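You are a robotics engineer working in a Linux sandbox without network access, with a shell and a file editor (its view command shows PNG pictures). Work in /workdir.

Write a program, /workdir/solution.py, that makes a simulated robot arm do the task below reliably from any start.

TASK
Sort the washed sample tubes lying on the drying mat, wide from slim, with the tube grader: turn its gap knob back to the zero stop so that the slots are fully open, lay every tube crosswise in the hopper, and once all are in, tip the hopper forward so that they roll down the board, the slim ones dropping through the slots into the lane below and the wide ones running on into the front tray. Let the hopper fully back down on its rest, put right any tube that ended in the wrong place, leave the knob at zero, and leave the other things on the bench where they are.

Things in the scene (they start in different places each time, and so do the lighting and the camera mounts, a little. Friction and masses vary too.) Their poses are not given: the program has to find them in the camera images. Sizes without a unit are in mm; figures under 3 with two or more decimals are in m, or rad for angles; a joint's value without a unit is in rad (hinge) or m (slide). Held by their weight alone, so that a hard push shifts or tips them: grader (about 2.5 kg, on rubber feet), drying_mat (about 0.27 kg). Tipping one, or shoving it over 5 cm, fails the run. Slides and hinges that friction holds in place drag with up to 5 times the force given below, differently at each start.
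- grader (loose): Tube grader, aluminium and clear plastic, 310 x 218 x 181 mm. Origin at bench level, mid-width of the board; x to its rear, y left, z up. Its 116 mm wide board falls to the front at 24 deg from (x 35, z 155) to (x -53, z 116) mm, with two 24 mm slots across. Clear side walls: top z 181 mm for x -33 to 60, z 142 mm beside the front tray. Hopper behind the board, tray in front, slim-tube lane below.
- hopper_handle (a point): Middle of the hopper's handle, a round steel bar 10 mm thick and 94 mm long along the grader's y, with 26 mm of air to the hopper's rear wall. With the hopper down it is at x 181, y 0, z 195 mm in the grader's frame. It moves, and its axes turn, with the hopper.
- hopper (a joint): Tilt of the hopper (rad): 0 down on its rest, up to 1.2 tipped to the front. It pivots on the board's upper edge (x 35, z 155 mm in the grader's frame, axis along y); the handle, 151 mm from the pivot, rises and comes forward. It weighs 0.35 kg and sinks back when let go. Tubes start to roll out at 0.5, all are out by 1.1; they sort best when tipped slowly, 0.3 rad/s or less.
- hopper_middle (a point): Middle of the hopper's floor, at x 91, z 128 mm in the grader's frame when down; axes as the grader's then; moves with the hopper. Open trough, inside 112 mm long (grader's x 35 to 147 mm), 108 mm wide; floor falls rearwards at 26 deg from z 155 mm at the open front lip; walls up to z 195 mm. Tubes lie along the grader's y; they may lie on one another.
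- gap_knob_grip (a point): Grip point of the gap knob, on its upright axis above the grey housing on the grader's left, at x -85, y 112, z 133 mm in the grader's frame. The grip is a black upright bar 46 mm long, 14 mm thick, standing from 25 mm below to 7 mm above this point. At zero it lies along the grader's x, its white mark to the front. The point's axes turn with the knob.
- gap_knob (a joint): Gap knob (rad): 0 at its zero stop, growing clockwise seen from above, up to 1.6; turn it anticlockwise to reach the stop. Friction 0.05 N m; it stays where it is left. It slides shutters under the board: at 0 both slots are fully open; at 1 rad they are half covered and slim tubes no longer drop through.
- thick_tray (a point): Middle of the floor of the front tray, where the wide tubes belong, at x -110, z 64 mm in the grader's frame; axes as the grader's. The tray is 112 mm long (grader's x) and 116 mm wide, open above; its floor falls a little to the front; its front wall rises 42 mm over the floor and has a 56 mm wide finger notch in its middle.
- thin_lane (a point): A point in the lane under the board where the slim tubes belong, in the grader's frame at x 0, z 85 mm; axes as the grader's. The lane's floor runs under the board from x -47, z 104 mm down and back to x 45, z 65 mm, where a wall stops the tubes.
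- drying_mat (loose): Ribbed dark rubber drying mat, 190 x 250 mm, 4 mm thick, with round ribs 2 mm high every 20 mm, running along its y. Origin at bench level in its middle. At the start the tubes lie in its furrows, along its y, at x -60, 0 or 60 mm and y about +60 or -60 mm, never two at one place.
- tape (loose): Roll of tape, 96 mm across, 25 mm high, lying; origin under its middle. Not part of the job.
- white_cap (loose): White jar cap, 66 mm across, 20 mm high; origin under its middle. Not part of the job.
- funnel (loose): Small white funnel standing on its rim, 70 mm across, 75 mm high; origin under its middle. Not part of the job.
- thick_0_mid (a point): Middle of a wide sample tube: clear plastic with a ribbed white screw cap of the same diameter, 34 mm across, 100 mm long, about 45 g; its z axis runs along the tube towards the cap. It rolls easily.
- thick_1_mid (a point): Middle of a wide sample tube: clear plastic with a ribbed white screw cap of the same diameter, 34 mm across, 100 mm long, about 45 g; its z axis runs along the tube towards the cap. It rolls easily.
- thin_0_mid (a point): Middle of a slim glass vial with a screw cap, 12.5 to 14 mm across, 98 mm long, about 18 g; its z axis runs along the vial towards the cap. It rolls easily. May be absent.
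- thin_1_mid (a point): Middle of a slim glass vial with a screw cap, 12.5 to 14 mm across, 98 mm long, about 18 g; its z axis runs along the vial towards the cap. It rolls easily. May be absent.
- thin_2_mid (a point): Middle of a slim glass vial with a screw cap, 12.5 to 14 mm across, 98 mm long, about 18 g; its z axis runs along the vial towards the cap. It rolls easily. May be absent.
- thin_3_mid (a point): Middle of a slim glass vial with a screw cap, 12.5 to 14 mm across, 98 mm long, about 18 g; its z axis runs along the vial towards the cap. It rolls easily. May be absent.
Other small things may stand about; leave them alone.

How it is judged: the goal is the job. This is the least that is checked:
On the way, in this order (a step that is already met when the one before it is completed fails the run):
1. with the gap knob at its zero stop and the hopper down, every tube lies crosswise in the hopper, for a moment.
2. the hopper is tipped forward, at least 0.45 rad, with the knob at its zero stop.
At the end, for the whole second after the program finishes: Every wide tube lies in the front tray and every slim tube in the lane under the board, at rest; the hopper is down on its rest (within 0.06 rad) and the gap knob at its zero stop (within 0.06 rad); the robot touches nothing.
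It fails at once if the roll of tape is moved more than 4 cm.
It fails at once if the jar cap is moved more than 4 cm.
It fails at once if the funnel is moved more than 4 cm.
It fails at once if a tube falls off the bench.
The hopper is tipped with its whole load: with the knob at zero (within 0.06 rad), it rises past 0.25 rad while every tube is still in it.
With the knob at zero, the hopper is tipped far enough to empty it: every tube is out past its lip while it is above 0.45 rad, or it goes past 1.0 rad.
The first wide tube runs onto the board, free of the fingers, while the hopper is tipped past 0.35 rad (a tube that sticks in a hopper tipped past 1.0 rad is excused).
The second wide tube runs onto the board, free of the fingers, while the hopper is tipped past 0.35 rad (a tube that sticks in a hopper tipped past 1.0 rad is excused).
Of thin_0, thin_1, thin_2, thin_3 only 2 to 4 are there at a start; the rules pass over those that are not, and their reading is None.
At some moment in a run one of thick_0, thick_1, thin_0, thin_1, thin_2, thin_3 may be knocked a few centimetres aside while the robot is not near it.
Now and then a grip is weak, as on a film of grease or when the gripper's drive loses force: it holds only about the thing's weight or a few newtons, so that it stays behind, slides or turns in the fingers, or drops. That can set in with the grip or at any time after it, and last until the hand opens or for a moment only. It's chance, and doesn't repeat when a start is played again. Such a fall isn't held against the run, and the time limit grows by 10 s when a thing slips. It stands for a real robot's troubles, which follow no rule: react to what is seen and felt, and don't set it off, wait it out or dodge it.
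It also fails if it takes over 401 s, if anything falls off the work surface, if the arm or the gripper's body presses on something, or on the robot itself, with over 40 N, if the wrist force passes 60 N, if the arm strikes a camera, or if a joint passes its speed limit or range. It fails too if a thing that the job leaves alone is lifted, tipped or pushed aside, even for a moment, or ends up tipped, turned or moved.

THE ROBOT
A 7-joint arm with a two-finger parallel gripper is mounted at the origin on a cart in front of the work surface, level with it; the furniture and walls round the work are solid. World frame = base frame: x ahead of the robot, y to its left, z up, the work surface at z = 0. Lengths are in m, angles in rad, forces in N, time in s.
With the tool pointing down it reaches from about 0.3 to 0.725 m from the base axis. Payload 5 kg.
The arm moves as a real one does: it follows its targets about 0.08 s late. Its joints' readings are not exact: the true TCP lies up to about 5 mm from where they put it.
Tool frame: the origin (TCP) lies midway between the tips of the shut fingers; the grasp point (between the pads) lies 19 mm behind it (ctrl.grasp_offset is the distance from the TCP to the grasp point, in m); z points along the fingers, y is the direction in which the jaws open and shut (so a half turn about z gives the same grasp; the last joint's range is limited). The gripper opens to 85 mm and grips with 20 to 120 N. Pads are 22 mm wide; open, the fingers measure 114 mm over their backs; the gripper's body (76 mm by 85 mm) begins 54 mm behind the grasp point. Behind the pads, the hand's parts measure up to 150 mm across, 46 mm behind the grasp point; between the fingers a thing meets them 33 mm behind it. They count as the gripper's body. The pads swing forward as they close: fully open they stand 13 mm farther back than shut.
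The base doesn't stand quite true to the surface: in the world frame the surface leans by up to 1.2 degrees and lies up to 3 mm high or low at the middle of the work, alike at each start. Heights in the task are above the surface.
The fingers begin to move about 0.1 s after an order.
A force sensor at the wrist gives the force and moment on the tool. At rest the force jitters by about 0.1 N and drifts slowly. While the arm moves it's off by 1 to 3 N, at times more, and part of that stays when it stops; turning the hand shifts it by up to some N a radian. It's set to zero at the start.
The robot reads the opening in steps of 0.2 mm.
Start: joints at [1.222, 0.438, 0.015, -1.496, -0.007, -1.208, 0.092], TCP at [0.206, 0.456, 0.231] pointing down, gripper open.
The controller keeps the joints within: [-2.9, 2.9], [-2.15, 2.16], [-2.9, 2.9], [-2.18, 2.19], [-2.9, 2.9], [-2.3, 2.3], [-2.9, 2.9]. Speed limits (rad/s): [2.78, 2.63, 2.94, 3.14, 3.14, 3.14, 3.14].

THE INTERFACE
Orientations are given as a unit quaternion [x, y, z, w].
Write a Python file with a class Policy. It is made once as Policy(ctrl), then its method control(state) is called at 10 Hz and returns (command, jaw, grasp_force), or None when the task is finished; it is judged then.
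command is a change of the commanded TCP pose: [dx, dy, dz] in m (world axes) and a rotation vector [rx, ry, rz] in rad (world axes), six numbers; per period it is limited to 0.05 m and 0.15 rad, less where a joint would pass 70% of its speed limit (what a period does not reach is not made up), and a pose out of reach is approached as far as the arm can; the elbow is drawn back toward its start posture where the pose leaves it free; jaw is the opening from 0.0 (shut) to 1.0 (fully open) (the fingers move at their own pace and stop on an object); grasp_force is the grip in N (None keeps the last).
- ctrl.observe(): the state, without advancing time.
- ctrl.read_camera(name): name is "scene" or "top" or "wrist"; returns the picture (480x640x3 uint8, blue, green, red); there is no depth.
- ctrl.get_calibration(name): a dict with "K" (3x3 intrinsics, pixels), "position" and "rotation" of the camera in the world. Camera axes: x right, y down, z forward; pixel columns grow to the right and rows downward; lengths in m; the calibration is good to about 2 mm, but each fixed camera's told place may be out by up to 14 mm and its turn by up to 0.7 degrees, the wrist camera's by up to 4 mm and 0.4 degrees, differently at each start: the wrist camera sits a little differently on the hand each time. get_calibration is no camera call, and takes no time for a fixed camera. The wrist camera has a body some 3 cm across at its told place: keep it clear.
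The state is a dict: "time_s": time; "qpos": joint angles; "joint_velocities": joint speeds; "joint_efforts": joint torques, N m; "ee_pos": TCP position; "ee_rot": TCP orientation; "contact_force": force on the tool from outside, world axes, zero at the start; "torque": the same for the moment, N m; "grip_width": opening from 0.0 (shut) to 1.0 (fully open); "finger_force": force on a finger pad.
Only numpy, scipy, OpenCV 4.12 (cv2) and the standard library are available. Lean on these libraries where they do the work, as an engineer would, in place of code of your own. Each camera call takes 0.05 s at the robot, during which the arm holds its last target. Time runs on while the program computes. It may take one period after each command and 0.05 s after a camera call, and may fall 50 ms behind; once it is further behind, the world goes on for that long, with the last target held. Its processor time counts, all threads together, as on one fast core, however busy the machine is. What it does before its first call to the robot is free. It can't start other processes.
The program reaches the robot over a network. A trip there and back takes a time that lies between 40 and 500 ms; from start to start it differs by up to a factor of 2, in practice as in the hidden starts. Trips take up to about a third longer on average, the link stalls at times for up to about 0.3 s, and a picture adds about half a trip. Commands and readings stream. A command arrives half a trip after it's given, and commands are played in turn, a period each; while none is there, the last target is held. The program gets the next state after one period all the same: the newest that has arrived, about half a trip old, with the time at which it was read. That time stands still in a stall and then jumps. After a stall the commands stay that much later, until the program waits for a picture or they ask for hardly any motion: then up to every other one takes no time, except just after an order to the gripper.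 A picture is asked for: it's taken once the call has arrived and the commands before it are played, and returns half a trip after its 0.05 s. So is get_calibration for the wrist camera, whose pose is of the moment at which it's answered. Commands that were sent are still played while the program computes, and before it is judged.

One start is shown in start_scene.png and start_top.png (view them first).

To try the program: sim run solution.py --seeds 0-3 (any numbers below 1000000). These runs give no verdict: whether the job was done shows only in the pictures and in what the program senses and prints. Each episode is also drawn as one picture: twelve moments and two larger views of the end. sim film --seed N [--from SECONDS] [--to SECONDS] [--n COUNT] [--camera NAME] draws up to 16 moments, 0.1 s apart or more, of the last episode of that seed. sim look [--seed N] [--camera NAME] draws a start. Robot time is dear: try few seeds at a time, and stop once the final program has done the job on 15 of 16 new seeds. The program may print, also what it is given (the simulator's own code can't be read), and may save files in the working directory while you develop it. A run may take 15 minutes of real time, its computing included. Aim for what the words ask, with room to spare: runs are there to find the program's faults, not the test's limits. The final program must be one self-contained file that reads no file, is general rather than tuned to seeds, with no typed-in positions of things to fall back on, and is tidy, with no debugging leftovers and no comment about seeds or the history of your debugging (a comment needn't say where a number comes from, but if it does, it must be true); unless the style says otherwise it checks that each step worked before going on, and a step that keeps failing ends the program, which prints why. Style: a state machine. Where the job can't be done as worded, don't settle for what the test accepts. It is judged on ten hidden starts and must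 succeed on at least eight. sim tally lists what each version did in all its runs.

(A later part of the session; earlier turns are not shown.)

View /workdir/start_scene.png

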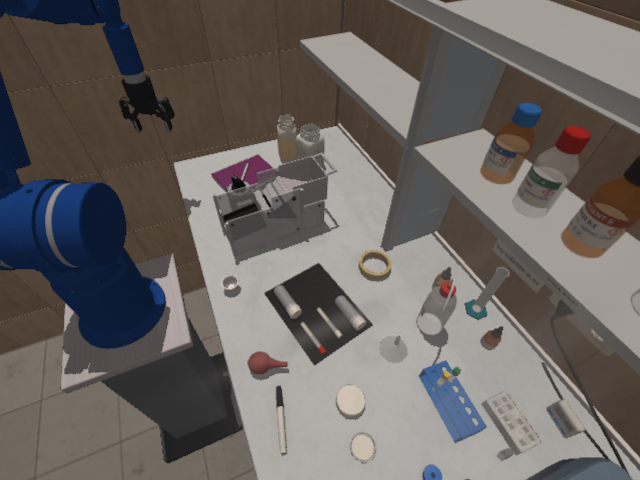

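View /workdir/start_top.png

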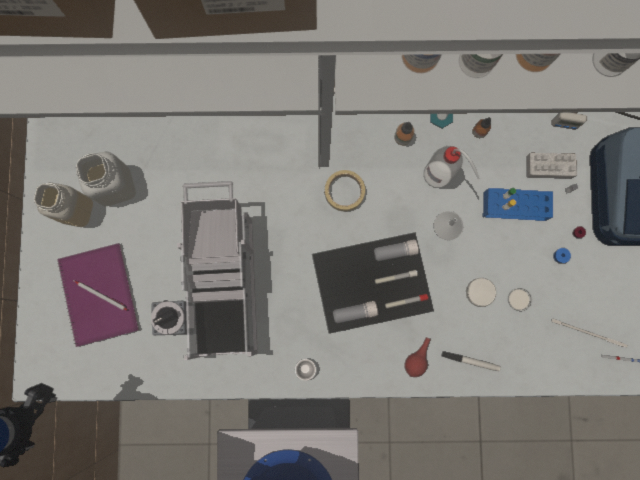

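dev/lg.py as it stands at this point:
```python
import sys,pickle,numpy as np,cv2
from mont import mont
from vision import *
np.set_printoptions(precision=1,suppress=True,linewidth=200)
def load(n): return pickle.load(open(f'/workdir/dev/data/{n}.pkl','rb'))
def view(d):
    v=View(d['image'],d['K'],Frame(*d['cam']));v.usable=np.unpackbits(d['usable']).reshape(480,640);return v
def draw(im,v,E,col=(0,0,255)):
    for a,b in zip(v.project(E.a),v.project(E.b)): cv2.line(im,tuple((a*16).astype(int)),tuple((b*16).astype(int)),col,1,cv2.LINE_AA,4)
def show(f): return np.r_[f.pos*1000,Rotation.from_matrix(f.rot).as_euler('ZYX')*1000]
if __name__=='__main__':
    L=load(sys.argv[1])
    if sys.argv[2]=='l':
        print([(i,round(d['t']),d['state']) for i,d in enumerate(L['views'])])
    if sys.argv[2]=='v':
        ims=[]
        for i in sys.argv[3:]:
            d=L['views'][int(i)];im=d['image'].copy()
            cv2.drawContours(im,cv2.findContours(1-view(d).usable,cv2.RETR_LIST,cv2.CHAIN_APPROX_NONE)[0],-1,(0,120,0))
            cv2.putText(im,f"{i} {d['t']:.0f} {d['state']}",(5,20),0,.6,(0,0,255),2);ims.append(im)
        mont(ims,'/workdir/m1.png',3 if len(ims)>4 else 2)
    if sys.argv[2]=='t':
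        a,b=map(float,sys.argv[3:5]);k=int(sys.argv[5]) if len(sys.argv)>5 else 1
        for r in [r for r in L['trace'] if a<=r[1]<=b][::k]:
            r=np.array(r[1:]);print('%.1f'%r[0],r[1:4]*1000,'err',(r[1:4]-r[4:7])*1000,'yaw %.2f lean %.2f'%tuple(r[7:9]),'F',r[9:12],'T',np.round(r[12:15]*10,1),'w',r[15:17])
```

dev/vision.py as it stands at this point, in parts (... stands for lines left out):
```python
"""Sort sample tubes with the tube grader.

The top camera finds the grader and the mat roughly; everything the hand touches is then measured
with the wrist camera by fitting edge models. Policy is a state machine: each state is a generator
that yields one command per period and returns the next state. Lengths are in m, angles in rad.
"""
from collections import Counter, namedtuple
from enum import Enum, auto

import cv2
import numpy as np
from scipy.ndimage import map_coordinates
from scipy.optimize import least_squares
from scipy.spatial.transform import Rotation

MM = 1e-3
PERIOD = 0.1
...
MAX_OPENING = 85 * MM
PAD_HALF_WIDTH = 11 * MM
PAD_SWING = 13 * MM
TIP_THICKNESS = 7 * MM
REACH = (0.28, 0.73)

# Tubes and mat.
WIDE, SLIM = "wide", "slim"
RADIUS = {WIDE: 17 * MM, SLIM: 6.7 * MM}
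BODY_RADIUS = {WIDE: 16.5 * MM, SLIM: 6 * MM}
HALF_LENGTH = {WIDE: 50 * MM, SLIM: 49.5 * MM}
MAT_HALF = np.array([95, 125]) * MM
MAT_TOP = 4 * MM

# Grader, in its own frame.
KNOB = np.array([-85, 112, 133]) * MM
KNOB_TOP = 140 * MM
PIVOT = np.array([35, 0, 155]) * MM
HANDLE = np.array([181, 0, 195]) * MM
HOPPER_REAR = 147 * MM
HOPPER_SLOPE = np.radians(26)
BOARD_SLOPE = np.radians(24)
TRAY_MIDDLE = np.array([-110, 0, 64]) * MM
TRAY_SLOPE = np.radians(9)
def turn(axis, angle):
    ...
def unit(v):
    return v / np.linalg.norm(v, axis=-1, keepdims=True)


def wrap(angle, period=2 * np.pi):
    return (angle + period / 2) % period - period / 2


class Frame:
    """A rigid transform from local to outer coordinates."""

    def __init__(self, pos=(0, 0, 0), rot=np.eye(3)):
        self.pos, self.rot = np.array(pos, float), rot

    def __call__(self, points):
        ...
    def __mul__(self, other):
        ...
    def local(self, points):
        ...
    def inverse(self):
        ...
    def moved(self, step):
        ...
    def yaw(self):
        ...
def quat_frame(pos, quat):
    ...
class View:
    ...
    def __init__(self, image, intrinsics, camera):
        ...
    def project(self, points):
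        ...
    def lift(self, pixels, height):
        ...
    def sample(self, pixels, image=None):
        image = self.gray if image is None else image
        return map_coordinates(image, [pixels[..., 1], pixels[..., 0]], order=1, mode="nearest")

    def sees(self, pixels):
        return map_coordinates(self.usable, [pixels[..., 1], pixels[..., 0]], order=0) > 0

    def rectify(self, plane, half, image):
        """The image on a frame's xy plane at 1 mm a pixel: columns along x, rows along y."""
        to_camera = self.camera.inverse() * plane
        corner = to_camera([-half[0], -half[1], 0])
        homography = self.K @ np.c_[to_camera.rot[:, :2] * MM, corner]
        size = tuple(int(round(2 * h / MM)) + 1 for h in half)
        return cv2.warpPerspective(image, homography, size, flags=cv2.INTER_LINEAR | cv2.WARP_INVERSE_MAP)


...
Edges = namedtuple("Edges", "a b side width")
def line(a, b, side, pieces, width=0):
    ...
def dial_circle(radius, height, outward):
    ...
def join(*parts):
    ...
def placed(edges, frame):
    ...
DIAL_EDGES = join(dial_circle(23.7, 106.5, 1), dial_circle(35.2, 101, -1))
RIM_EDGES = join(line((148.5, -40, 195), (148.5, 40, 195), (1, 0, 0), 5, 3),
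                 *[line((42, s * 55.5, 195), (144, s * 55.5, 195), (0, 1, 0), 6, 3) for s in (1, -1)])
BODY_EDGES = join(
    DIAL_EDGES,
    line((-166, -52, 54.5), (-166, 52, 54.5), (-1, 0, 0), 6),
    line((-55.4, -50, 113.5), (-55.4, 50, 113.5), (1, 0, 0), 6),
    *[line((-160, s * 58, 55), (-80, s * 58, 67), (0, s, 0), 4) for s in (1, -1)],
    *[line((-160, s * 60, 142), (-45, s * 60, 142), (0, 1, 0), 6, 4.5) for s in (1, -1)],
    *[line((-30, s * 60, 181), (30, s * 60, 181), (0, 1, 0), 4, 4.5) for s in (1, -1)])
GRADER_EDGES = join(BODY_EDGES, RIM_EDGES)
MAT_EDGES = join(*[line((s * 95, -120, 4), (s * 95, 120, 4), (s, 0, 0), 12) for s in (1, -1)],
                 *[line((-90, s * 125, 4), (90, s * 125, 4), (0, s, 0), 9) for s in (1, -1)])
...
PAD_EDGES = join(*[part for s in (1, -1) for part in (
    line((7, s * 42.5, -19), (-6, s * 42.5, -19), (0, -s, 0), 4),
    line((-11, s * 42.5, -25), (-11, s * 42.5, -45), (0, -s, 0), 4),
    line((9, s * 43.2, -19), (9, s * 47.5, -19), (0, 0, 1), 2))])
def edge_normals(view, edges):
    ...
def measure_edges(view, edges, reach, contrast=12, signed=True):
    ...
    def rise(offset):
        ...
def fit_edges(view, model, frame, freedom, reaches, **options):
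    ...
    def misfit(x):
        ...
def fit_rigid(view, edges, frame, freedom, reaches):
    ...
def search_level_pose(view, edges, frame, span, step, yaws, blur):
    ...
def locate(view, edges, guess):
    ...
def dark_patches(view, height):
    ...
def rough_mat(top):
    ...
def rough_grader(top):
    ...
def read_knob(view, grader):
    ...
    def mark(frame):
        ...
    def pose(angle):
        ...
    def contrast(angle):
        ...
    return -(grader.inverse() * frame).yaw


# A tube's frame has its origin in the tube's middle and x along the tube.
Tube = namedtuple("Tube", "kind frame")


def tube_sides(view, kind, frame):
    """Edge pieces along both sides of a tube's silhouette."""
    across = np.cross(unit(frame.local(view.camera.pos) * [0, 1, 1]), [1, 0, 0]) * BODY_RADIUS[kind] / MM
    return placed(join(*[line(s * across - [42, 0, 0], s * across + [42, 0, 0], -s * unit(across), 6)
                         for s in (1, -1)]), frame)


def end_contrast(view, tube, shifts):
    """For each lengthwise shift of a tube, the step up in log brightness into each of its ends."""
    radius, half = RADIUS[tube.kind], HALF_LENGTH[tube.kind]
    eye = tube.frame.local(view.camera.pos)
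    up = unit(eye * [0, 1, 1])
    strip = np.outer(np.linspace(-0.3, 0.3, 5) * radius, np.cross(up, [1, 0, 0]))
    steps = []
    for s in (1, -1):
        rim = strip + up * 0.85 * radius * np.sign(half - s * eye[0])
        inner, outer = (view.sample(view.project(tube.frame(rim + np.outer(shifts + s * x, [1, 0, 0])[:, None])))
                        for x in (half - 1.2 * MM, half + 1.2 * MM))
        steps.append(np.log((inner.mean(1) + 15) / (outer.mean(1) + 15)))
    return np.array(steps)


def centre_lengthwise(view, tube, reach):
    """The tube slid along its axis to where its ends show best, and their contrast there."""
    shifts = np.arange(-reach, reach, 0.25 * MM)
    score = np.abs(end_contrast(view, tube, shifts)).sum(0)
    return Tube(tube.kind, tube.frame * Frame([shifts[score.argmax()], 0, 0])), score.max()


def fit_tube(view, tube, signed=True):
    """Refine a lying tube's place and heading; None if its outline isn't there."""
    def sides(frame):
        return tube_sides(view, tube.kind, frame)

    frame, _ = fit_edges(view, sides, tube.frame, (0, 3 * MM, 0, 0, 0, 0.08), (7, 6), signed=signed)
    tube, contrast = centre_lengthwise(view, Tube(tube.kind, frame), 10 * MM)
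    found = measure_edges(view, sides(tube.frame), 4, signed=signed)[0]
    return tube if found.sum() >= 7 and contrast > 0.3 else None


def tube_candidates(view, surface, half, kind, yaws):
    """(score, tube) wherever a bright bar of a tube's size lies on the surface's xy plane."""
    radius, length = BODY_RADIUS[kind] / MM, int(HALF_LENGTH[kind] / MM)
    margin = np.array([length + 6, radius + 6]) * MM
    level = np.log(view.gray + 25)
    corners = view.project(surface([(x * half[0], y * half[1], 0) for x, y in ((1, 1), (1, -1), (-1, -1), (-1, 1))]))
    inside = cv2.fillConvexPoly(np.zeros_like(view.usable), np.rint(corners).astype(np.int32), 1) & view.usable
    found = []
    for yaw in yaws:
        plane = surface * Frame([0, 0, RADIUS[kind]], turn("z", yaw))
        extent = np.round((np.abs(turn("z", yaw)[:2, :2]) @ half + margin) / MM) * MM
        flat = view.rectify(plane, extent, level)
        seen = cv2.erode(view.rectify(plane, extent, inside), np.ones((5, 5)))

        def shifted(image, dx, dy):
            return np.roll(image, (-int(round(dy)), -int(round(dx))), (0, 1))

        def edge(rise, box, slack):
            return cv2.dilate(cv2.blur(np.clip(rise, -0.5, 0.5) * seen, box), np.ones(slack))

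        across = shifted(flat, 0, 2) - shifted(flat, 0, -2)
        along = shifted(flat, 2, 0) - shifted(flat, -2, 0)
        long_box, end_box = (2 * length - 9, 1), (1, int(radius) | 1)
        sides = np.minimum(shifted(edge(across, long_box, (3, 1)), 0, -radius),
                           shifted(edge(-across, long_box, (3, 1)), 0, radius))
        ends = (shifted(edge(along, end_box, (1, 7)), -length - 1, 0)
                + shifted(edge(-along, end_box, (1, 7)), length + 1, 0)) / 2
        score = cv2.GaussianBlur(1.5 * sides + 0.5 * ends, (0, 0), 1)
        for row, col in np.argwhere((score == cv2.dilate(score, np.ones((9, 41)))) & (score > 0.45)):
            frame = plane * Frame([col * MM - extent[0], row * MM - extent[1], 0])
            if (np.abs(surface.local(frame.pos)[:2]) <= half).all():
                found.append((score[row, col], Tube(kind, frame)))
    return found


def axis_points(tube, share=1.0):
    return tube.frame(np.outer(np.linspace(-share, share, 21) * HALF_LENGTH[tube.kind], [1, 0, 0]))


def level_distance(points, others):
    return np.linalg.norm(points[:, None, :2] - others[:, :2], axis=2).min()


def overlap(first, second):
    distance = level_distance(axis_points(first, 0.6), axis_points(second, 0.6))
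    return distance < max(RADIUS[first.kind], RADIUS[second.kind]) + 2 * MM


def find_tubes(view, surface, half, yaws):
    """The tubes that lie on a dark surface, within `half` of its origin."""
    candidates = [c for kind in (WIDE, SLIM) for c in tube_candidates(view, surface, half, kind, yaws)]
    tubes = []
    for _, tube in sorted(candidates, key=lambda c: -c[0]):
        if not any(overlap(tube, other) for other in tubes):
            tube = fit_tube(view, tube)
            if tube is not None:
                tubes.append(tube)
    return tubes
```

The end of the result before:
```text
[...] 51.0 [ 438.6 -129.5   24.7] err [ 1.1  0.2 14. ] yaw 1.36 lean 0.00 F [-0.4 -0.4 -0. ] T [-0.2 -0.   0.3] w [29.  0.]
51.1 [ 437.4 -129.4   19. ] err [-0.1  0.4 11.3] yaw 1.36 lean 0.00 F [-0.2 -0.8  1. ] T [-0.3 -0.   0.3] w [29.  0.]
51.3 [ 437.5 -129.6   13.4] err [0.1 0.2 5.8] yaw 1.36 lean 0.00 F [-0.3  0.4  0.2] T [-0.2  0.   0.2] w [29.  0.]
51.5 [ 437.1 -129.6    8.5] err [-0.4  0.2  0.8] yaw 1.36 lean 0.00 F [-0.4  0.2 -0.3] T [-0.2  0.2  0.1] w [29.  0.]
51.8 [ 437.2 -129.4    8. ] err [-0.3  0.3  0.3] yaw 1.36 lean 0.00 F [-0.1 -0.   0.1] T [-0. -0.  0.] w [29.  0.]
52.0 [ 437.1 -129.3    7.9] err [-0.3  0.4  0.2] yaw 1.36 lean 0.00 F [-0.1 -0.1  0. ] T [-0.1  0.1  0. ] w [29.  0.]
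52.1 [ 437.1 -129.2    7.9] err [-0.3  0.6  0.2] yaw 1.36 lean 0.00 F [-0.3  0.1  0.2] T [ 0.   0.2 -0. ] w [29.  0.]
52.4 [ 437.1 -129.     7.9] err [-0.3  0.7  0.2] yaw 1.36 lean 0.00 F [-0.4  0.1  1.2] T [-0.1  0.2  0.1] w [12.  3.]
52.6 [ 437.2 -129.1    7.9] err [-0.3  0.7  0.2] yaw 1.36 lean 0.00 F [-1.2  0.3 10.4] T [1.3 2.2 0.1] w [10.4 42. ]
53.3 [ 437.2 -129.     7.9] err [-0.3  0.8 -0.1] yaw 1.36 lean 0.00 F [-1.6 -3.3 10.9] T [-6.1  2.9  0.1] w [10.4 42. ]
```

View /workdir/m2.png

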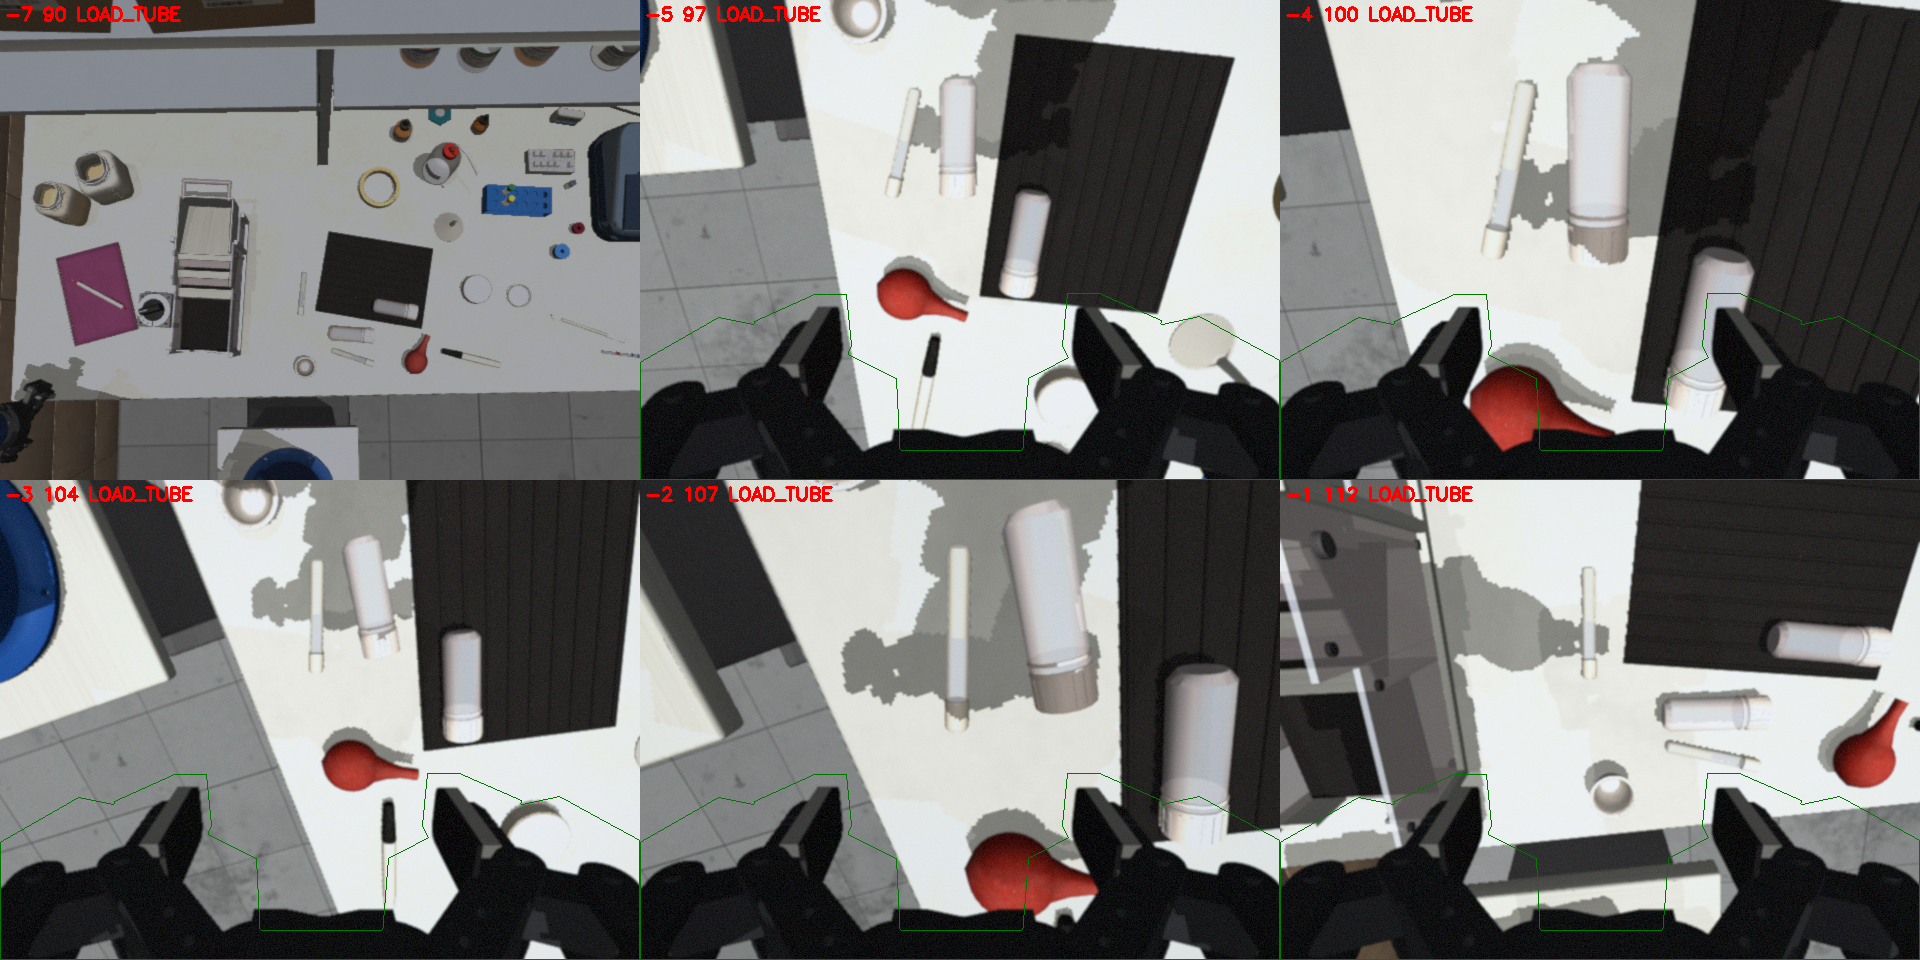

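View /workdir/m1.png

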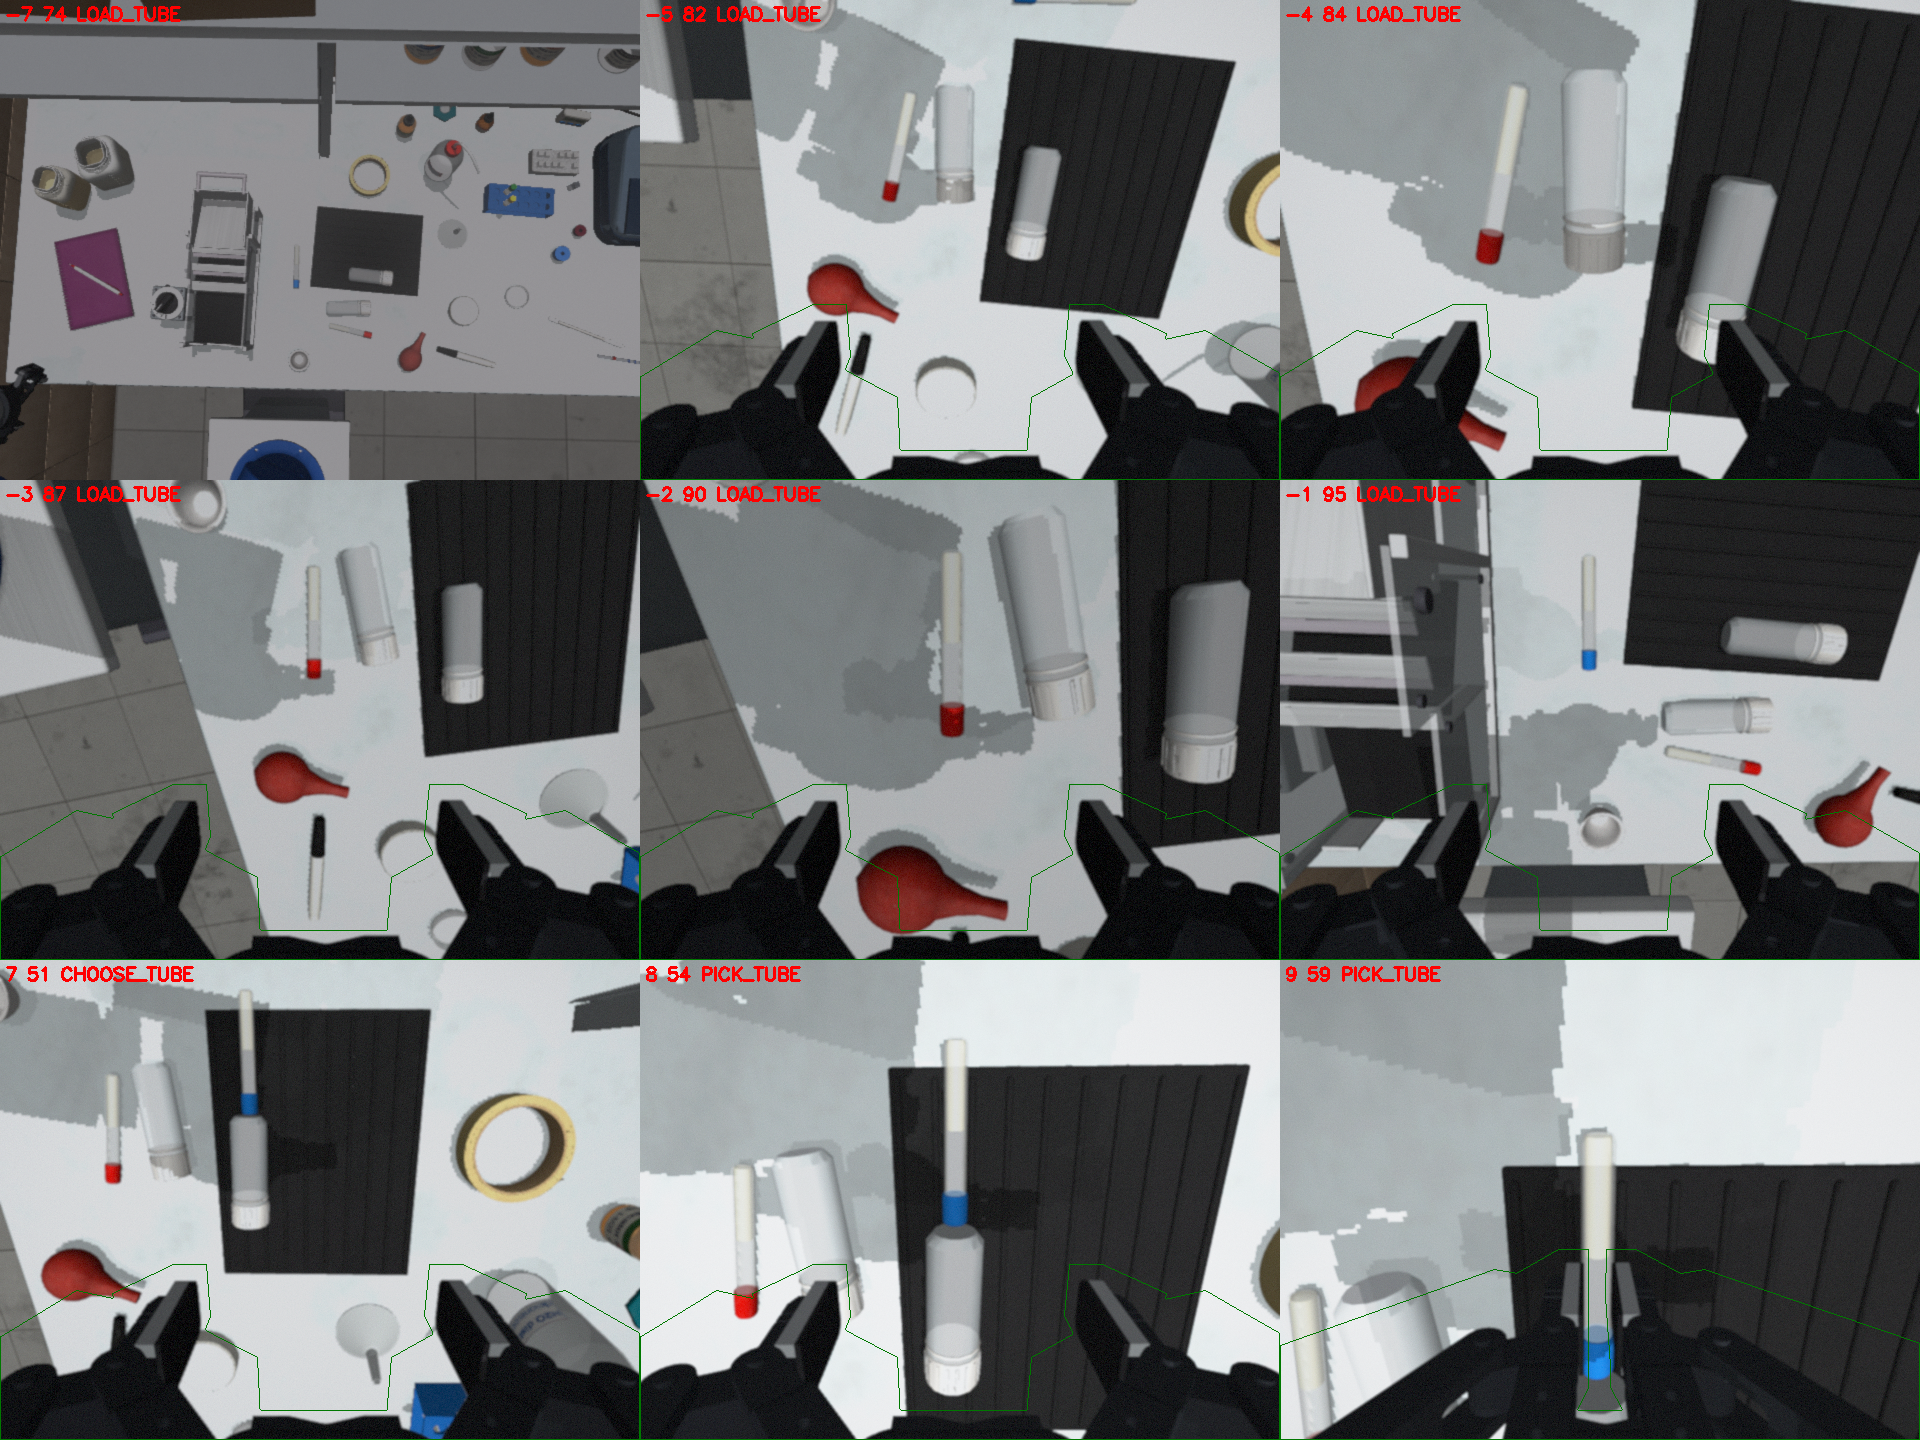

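```bash
cd /workdir/dev; python3 - <<'E'
s=open('vision.py').read()
a=s.index("def tube_sides");
s=s[:a]+'''def tube_sides(view, kind, frame):
    """Edge pieces along both sides of a tube's silhouette."""
    across = np.cross(unit(frame.local(view.camera.pos) * [0, 1, 1]), [1, 0, 0]) * BODY_RADIUS[kind] / MM
    return placed(join(*[line(s * across - [42, 0, 0], s * across + [42, 0, 0], -s * unit(across), 6)
                         for s in (1, -1)]), frame)


def end_contrast(view, tube, shifts):
    """For each lengthwise shift of a tube, how well its +x and -x ends stand out from a dark ground."""
    radius, half = RADIUS[tube.kind], HALF_LENGTH[tube.kind]
    eye = tube.frame.local(view.camera.pos)
    up = unit(eye * [0, 1, 1])
    strip = np.outer(np.linspace(-0.3, 0.3, 5) * radius, np.cross(up, [1, 0, 0]))
    steps = []
    for s in (1, -1):
        rim = strip + up * 0.85 * radius * np.sign(half - s * eye[0])
        inner, outer = (view.sample(view.project(tube.frame(rim + np.outer(shifts + s * x, [1, 0, 0])[:, None])))
                        .mean(1) for x in (half - 1.2 * MM, half + 1.2 * MM))
        steps.append(np.log((inner + 15) / (outer + 15)).clip(0) * (outer < DARK_LEVEL))
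    return np.array(steps)


def fit_tube(view, tube, dark):
    """Refine a lying tube's place and heading; None if its outline isn't there."""
    def sides(frame):
        return tube_sides(view, tube.kind, frame)

    options = {} if dark else {"signed": False, "contrast": 5}
    frame, _ = fit_edges(view, sides, tube.frame, (0, 3 * MM, 0, 0, 0, 0.08), (6, 5) if dark else (3,), **options)
    if measure_edges(view, sides(frame), 4, **options)[0].sum() < 7:
        return None
    shifts = np.arange(-14, 14, 0.25) * MM
    ends = end_contrast(view, Tube(tube.kind, frame), shifts).sum(0)
    if dark and ends.max() > 0.4:
        frame = frame * Frame([shifts[ends.argmax()], 0, 0])
    return Tube(tube.kind, frame)


def shifted(image, dx, dy):
    return np.roll(image, (-int(round(dy)), -int(round(dx))), (0, 1))


def bar_edges(flat, dark):
    """Evidence, up to 1, for a bar's low-y side, high-y side, low-x end and high-x end at each pixel.

    On a dark ground the bar must be the brighter; on a light ground any faint edge counts.
    """
    across, along = shifted(flat, 0, 2) - shifted(flat, 0, -2), shifted(flat, 2, 0) - shifted(flat, -2, 0)
    if dark:
        return [np.clip(2 * step, -1, 1) for step in (across, -across, along, -along)]
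    across, along = np.abs(cv2.blur(across, (7, 1))).max(2), np.abs(cv2.blur(along, (1, 5))).max(2)
    side, end = (np.clip((a - 0.7 * b) / 0.07, 0, 1) for a, b in ((across, along), (along, across)))
    return side, side, end, end


def tube_candidates(view, surface, half, kind, yaws, dark):
    """(score, tube) wherever a bar of a tube's size lies on a surface, within `half` of its origin."""
    radius, length = BODY_RADIUS[kind] / MM, int(HALF_LENGTH[kind] / MM)
    level = np.log((view.gray if dark else view.image.astype(np.float32)) + 25)
    usable = view.usable & view.covered(surface(box([-half[0], -half[1], 0], [*half, 0]))) if dark else view.usable
    found = []
    for yaw in yaws:
        plane = surface * Frame([0, 0, RADIUS[kind]], turn("z", yaw))
        extent = np.round(np.abs(turn("z", yaw)[:2, :2]).T @ half / MM + [length + 6, radius + 6]) * MM
        seen = cv2.erode(view.rectify(plane, extent, usable), np.ones((5, 5)))
        low, high, first, last = (edge * seen for edge in bar_edges(view.rectify(plane, extent, level), dark))
        low, high = (cv2.dilate(cv2.blur(side, (2 * length - 9, 1)), np.ones((3, 1))) for side in (low, high))
        first, last = (cv2.dilate(cv2.blur(end, (1, int(radius) | 1)), np.ones((1, 7))) for end in (first, last))
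        score = cv2.GaussianBlur(0.75 * np.minimum(shifted(low, 0, -radius), shifted(high, 0, radius))
                                 + 0.125 * (shifted(first, -length - 1, 0) + shifted(last, length + 1, 0)), (0, 0), 1)
        peaks = (score == cv2.dilate(score, np.ones((9, 41)))) & (score > (0.4 if dark else 0.55))
        for row, col in np.argwhere(peaks):
            frame = plane * Frame([col * MM - extent[0], row * MM - extent[1], 0])
            if (np.abs(surface.local(frame.pos)[:2]) <= half).all():
                found.append((score[row, col], Tube(kind, frame)))
    return found


def axis_points(tube, share=1.0):
    return tube.frame(np.outer(np.linspace(-share, share, 21) * HALF_LENGTH[tube.kind], [1, 0, 0]))


def level_distance(points, others):
    return np.linalg.norm(points[:, None, :2] - others[:, :2], axis=2).min()


def overlap(first, second):
    distance = level_distance(axis_points(first, 0.6), axis_points(second, 0.6))
    return distance < max(RADIUS[first.kind], RADIUS[second.kind]) + 2 * MM


def find_tubes(view, surface, half, kinds=(WIDE, SLIM), yaws=ALL_YAWS, dark=True):
    """The tubes that lie on a surface within `half` of its origin, the clearest first."""
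    candidates = [c for kind in kinds for c in tube_candidates(view, surface, np.array(half), kind, yaws, dark)]
    tubes = []
    for _, tube in sorted(candidates, key=lambda c: -c[0]):
        if not any(overlap(tube, other) for other in tubes):
            tube = fit_tube(view, tube, dark)
            if tube is not None:
                tubes.append(tube)
    return tubes


def changes(before, after, region, height, threshold, gap):
    """Patches of `region` that differ between two pictures from one place: (area, Frame along it, length)."""
    first, second = (cv2.GaussianBlur(view.image.astype(np.float32), (0, 0), 1) + 20 for view in (before, after))
    ratio = np.log(second / first)
    ratio = np.abs(ratio - np.median(ratio[region > 0], axis=0)).max(2)
    mask = cv2.morphologyEx((ratio > threshold).astype(np.uint8) & region, cv2.MORPH_CLOSE, np.ones((gap, gap)))
    patches = []
    for contour in cv2.findContours(mask, cv2.RETR_EXTERNAL, cv2.CHAIN_APPROX_SIMPLE)[0]:
        outline = (after.lift(contour[:, 0].astype(float), height)[:, :2] / MM).astype(np.float32)
        centre, size, degrees = cv2.minAreaRect(outline)
        yaw = np.radians(degrees + 90 * (size[1] > size[0]))
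        frame = Frame([*np.multiply(centre, MM), height], turn("z", yaw))
        patches.append((cv2.contourArea(outline) * MM ** 2, frame, max(size) * MM))
    return sorted(patches, key=lambda patch: -patch[0])
'''
s=s.replace('''    def rectify(self''','''    def covered(self, points):
        """Mask of the pixels inside the convex hull of world points."""
        hull = cv2.convexHull(np.rint(self.project(points)).astype(np.int32))
        return cv2.fillConvexPoly(np.zeros_like(self.usable), hull, 1)

    def rectify(self''')
s=s.replace('''class Frame:''','''def box(low, high):
    return np.array(list(product(*zip(low, high))), float)


class Frame:''').replace("from enum import Enum, auto\n","from enum import Enum, auto\nfrom itertools import product\n")
s=s.replace("MAT_TOP = 4 * MM\n","MAT_TOP = 4 * MM\nDARK_LEVEL = 80\nALL_YAWS = np.radians(np.arange(0, 180, 5))\n")
open('vision.py','w').write(s)
E
cat > t5.py <<'E'
from lg import *
import time
ims=[]
for n in ('bench5','bench6'):
    L=load(n);V=L['views'];m=Frame(*V[-1]['mat']);a,b=view(V[0]),view(V[-7]);im=b.image.copy()
    reg=a.covered(box([.24,-.6,0],[.8,.55,0]))
    for ar,f,l in changes(a,b,reg,.01,.06,5):
        if ar>50e-6: print(round(ar*1e6),show(m.inverse()*f)[[0,1,3]],round(l*1000));draw(im,b,placed(line((-l*500,0,0),(l*500,0,0),(0,1,0),1),f))
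    ims.append(im)
    for d in V[-5:]:
        v=view(d);im=v.image.copy();T=Frame(*d['tool']);p=m.local(T([.045,0,0]));S=m*Frame([p[0],p[1],0]);t=time.time()
        for k in (WIDE,SLIM):
            c=sorted(tube_candidates(v,S,np.array([.035,.035]),k,ALL_YAWS,False),key=lambda c:-c[0]);print(k,[(round(float(s),2),show(S.inverse()*u.frame)[[0,1,3]]) for s,u in c[:3]])
        for j,u in enumerate(find_tubes(v,S,[.035,.035],dark=False)): draw(im,v,tube_sides(v,*u),(0,0,255) if j==0 else (255,0,0))
        for u in find_tubes(v,m*Frame([0,0,MAT_TOP]),MAT_HALF): draw(im,v,tube_sides(v,*u),(0,255,0))
        print(time.time()-t);ims.append(im)
mont(ims,'../m1.png',3)
for i in (7,8):
    v=view(V[i]);print([(u.kind,show(m.inverse()*u.frame)[[0,1,3]]) for u in find_tubes(v,m*Frame([0,0,MAT_TOP]),MAT_HALF)])
E
OMP_NUM_THREADS=1 python3 t5.py
```

View /workdir/m1.png

```text
4566 [  54.9   55.4 1728.3] 130
3461 [-137.7   33.7 1668.9] 109
2501 [  -5.6  -64.4 1582. ] 117
2201 [ -67.9   59.2 1483.3] 115
1521 [  -63.2   157.  -3071.1] 101
1450 [-187.2   22.1 1411.5] 100
466 [-354.7  588.4 1506.7] 74
159 [ -96.3   75.5 1549.8] 81
75 [-357.9  684.8 1729.6] 11
74 [ -33.7   35.2 1586.5] 23
wide [(0.85, array([   0.9,    1.1, 1658.1])), (0.84, array([   1.8,    1.3, 1745.3])), (0.79, array([   1. ,    1. , 1570.8]))]
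slim [(0.62, array([  15.2,   -1.7, 1658.1])), (0.61, array([  14.7,   -2.5, 1745.3])), (0.59, array([  32.7,   13.4, 1134.5]))]
0.8822581768035889
wide [(0.9, array([   1. ,    0.1, 1658.1])), (0.84, array([   2. ,    0.3, 1745.3])), (0.77, array([   1. ,   -2. , 1570.8]))]
slim [(0.6, array([  14.3,   10.5, 1919.9])), (0.59, array([  31.7,  -14.8, 1134.5])), (0.59, array([ 34.3, -33.5, 174.5]))]
0.889934778213501
wide [(0.68, array([  21. ,    4. , 1570.8])), (0.66, array([  24. ,    9.9, 1483.5]))]
slim [(0.85, array([   0.2,    1. , 1396.3])), (0.81, array([   3.2,    1.7, 1483.5])), (0.66, array([   0.3,    1. , 1309. ]))]
0.8356680870056152
wide [(0.76, array([  23.4,   15. , 1483.5])), (0.73, array([  20. ,   14. , 1570.8])), (0.7, array([ -14.5,   -7.6, 2967.1]))]
slim [(0.96, array([   1.7,    3.8, 1396.3])), (0.83, array([   1.3,    3.9, 1483.5])), (0.72, array([   1. ,   20. , 1570.8]))]
0.9174470901489258
wide [(0.67, array([  3.6, -18.8,  87.3])), (0.63, array([ -1., -21.,   0.])), (0.59, array([ -4., -15.,   0.]))]
slim [(0.84, array([-4.9, -1.4, 87.3])), (0.81, array([-6., -0.,  0.])), (0.78, array([ -6.1,  -0.1, 174.5]))]
0.7928173542022705
6960 [ -61.5  -11.7 1606. ] 223
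4108 [  63.1   50.8 1551.5] 113
3390 [-139.4   24.3 1664.2] 104
2085 [  -1.9   46.9 1572.1] 108
1441 [-191.3   13.1 1473.4] 102
1356 [-57.1 151.5  99.3] 100
170 [-341.4  705.  1582.5] 17
wide [(0.97, array([  -1. ,   -0.1, 1658.1])), (0.92, array([  -0.8,   -1.2, 1745.3])), (0.84, array([  -2. ,    1. , 1570.8]))]
slim [(0.79, array([ -15.9,   -1.4, 1658.1])), (0.77, array([ -16.1,   -0.8, 1745.3])), (0.72, array([ -18. ,   22.5, 1658.1]))]
0.9135076999664307
wide [(0.95, array([   0.2,   -2. , 1658.1])), (0.87, array([  -0.6,   -2.1, 1745.3])), (0.82, array([  -1. ,   -2. , 1570.8]))]
slim [(0.59, array([ -15.7,    4.4, 1483.5])), (0.57, array([ -15.4,    4.7, 1396.3]))]
0.95440673828125
wide [(0.75, array([ -19.4,   16.6, 1309. ])), (0.74, array([  20.6,    6.2, 1483.5])), (0.72, array([ -17.3,   16.9, 1221.7]))]
slim [(0.96, array([  34.4,    8. , 1658.1])), (0.94, array([  -1.8,    1.3, 1396.3])), (0.91, array([  -1.7,    3.2, 1483.5]))]
0.8739573955535889
wide [(0.84, array([  20.1,   12.3, 1483.5])), (0.78, array([  21.7,   13.4, 1396.3])), (0.73, array([  17. ,    5. , 1570.8]))]
slim [(0.99, array([  34.5,    7. , 1658.1])), (0.93, array([  34.6,    5.1, 1745.3])), (0.9, array([  -2.1,   -0.6, 1396.3]))]
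0.9167587757110596
wide [(0.69, array([ 18.6, -17.4,  87.3])), (0.61, array([   9.8,  -13.9, 3054.3])), (0.59, array([  8., -18.,   0.]))]
slim [(0.98, array([ 7.8,  2.7, 87.3])), (0.81, array([7., 3., 0.])), (0.76, array([  4.8,   1.9, 174.5]))]
0.8911986351013184
[('wide', array([ -61.1,  -13.5, 1555.4])), ('slim', array([ -59.6,   87. , 1563.2]))]
[('wide', array([ -60.7,  -15.8, 1547.4])), ('slim', array([ -58.9,   83. , 1561. ]))]
```

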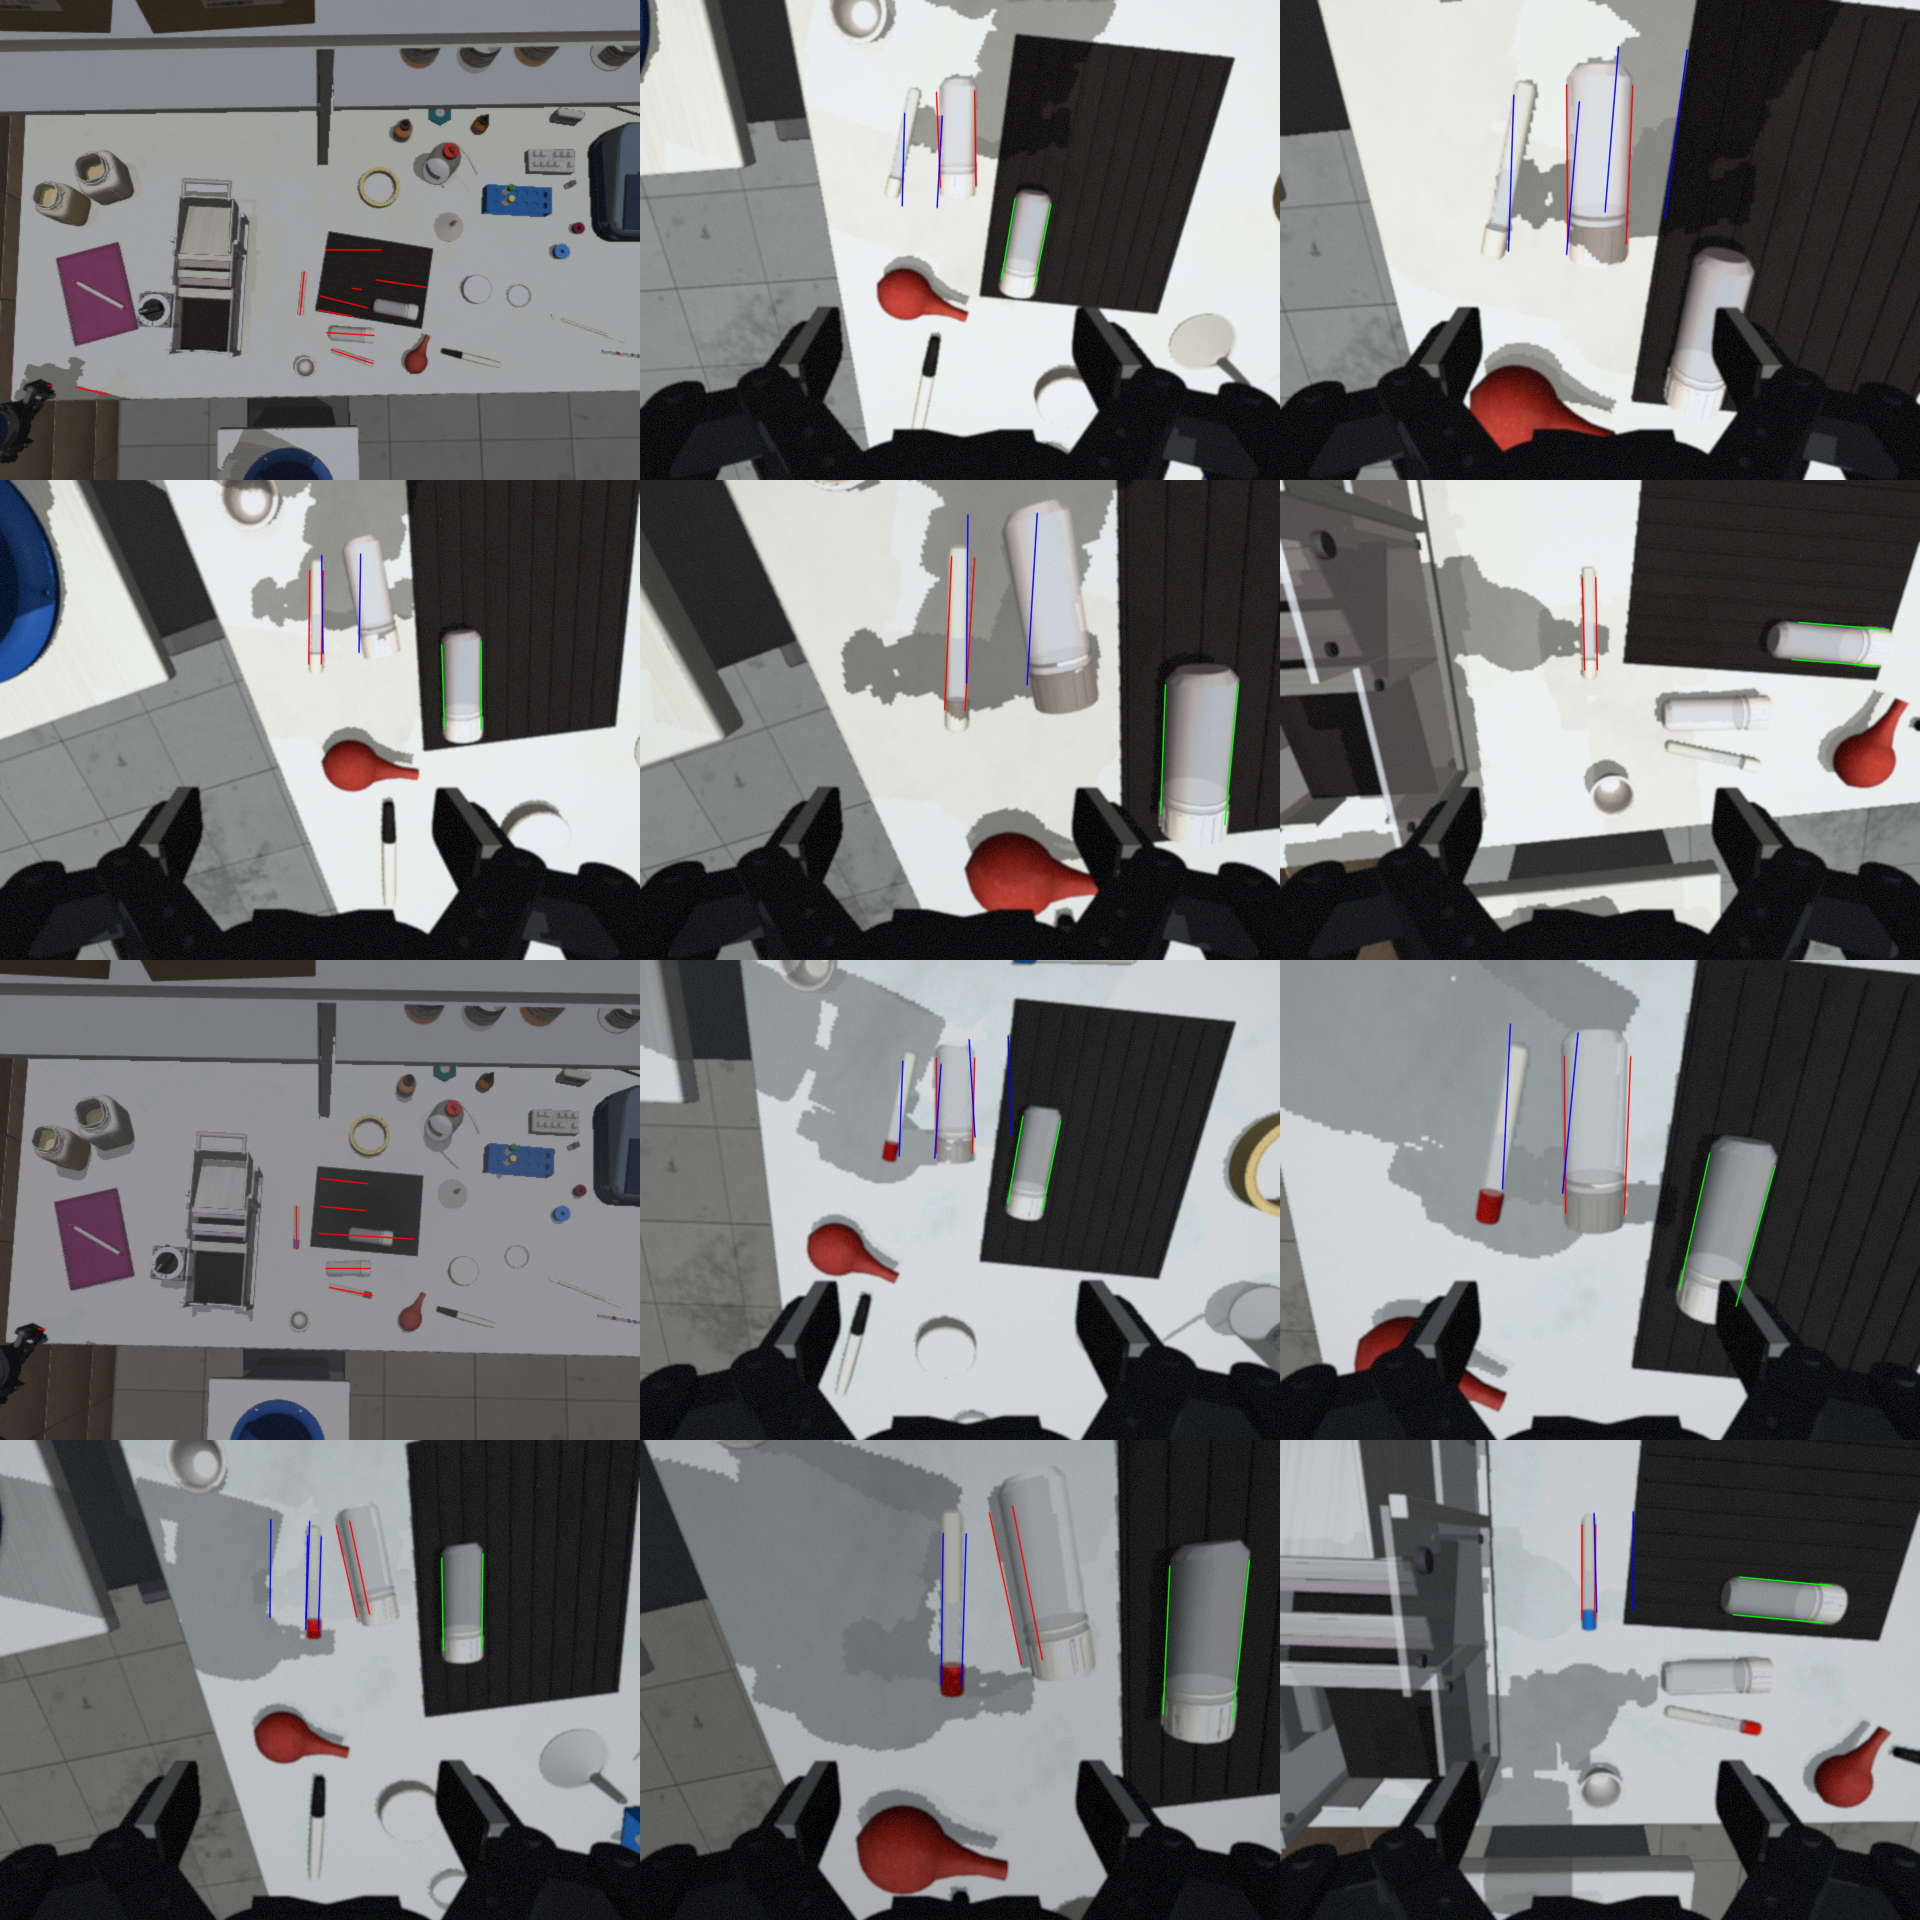

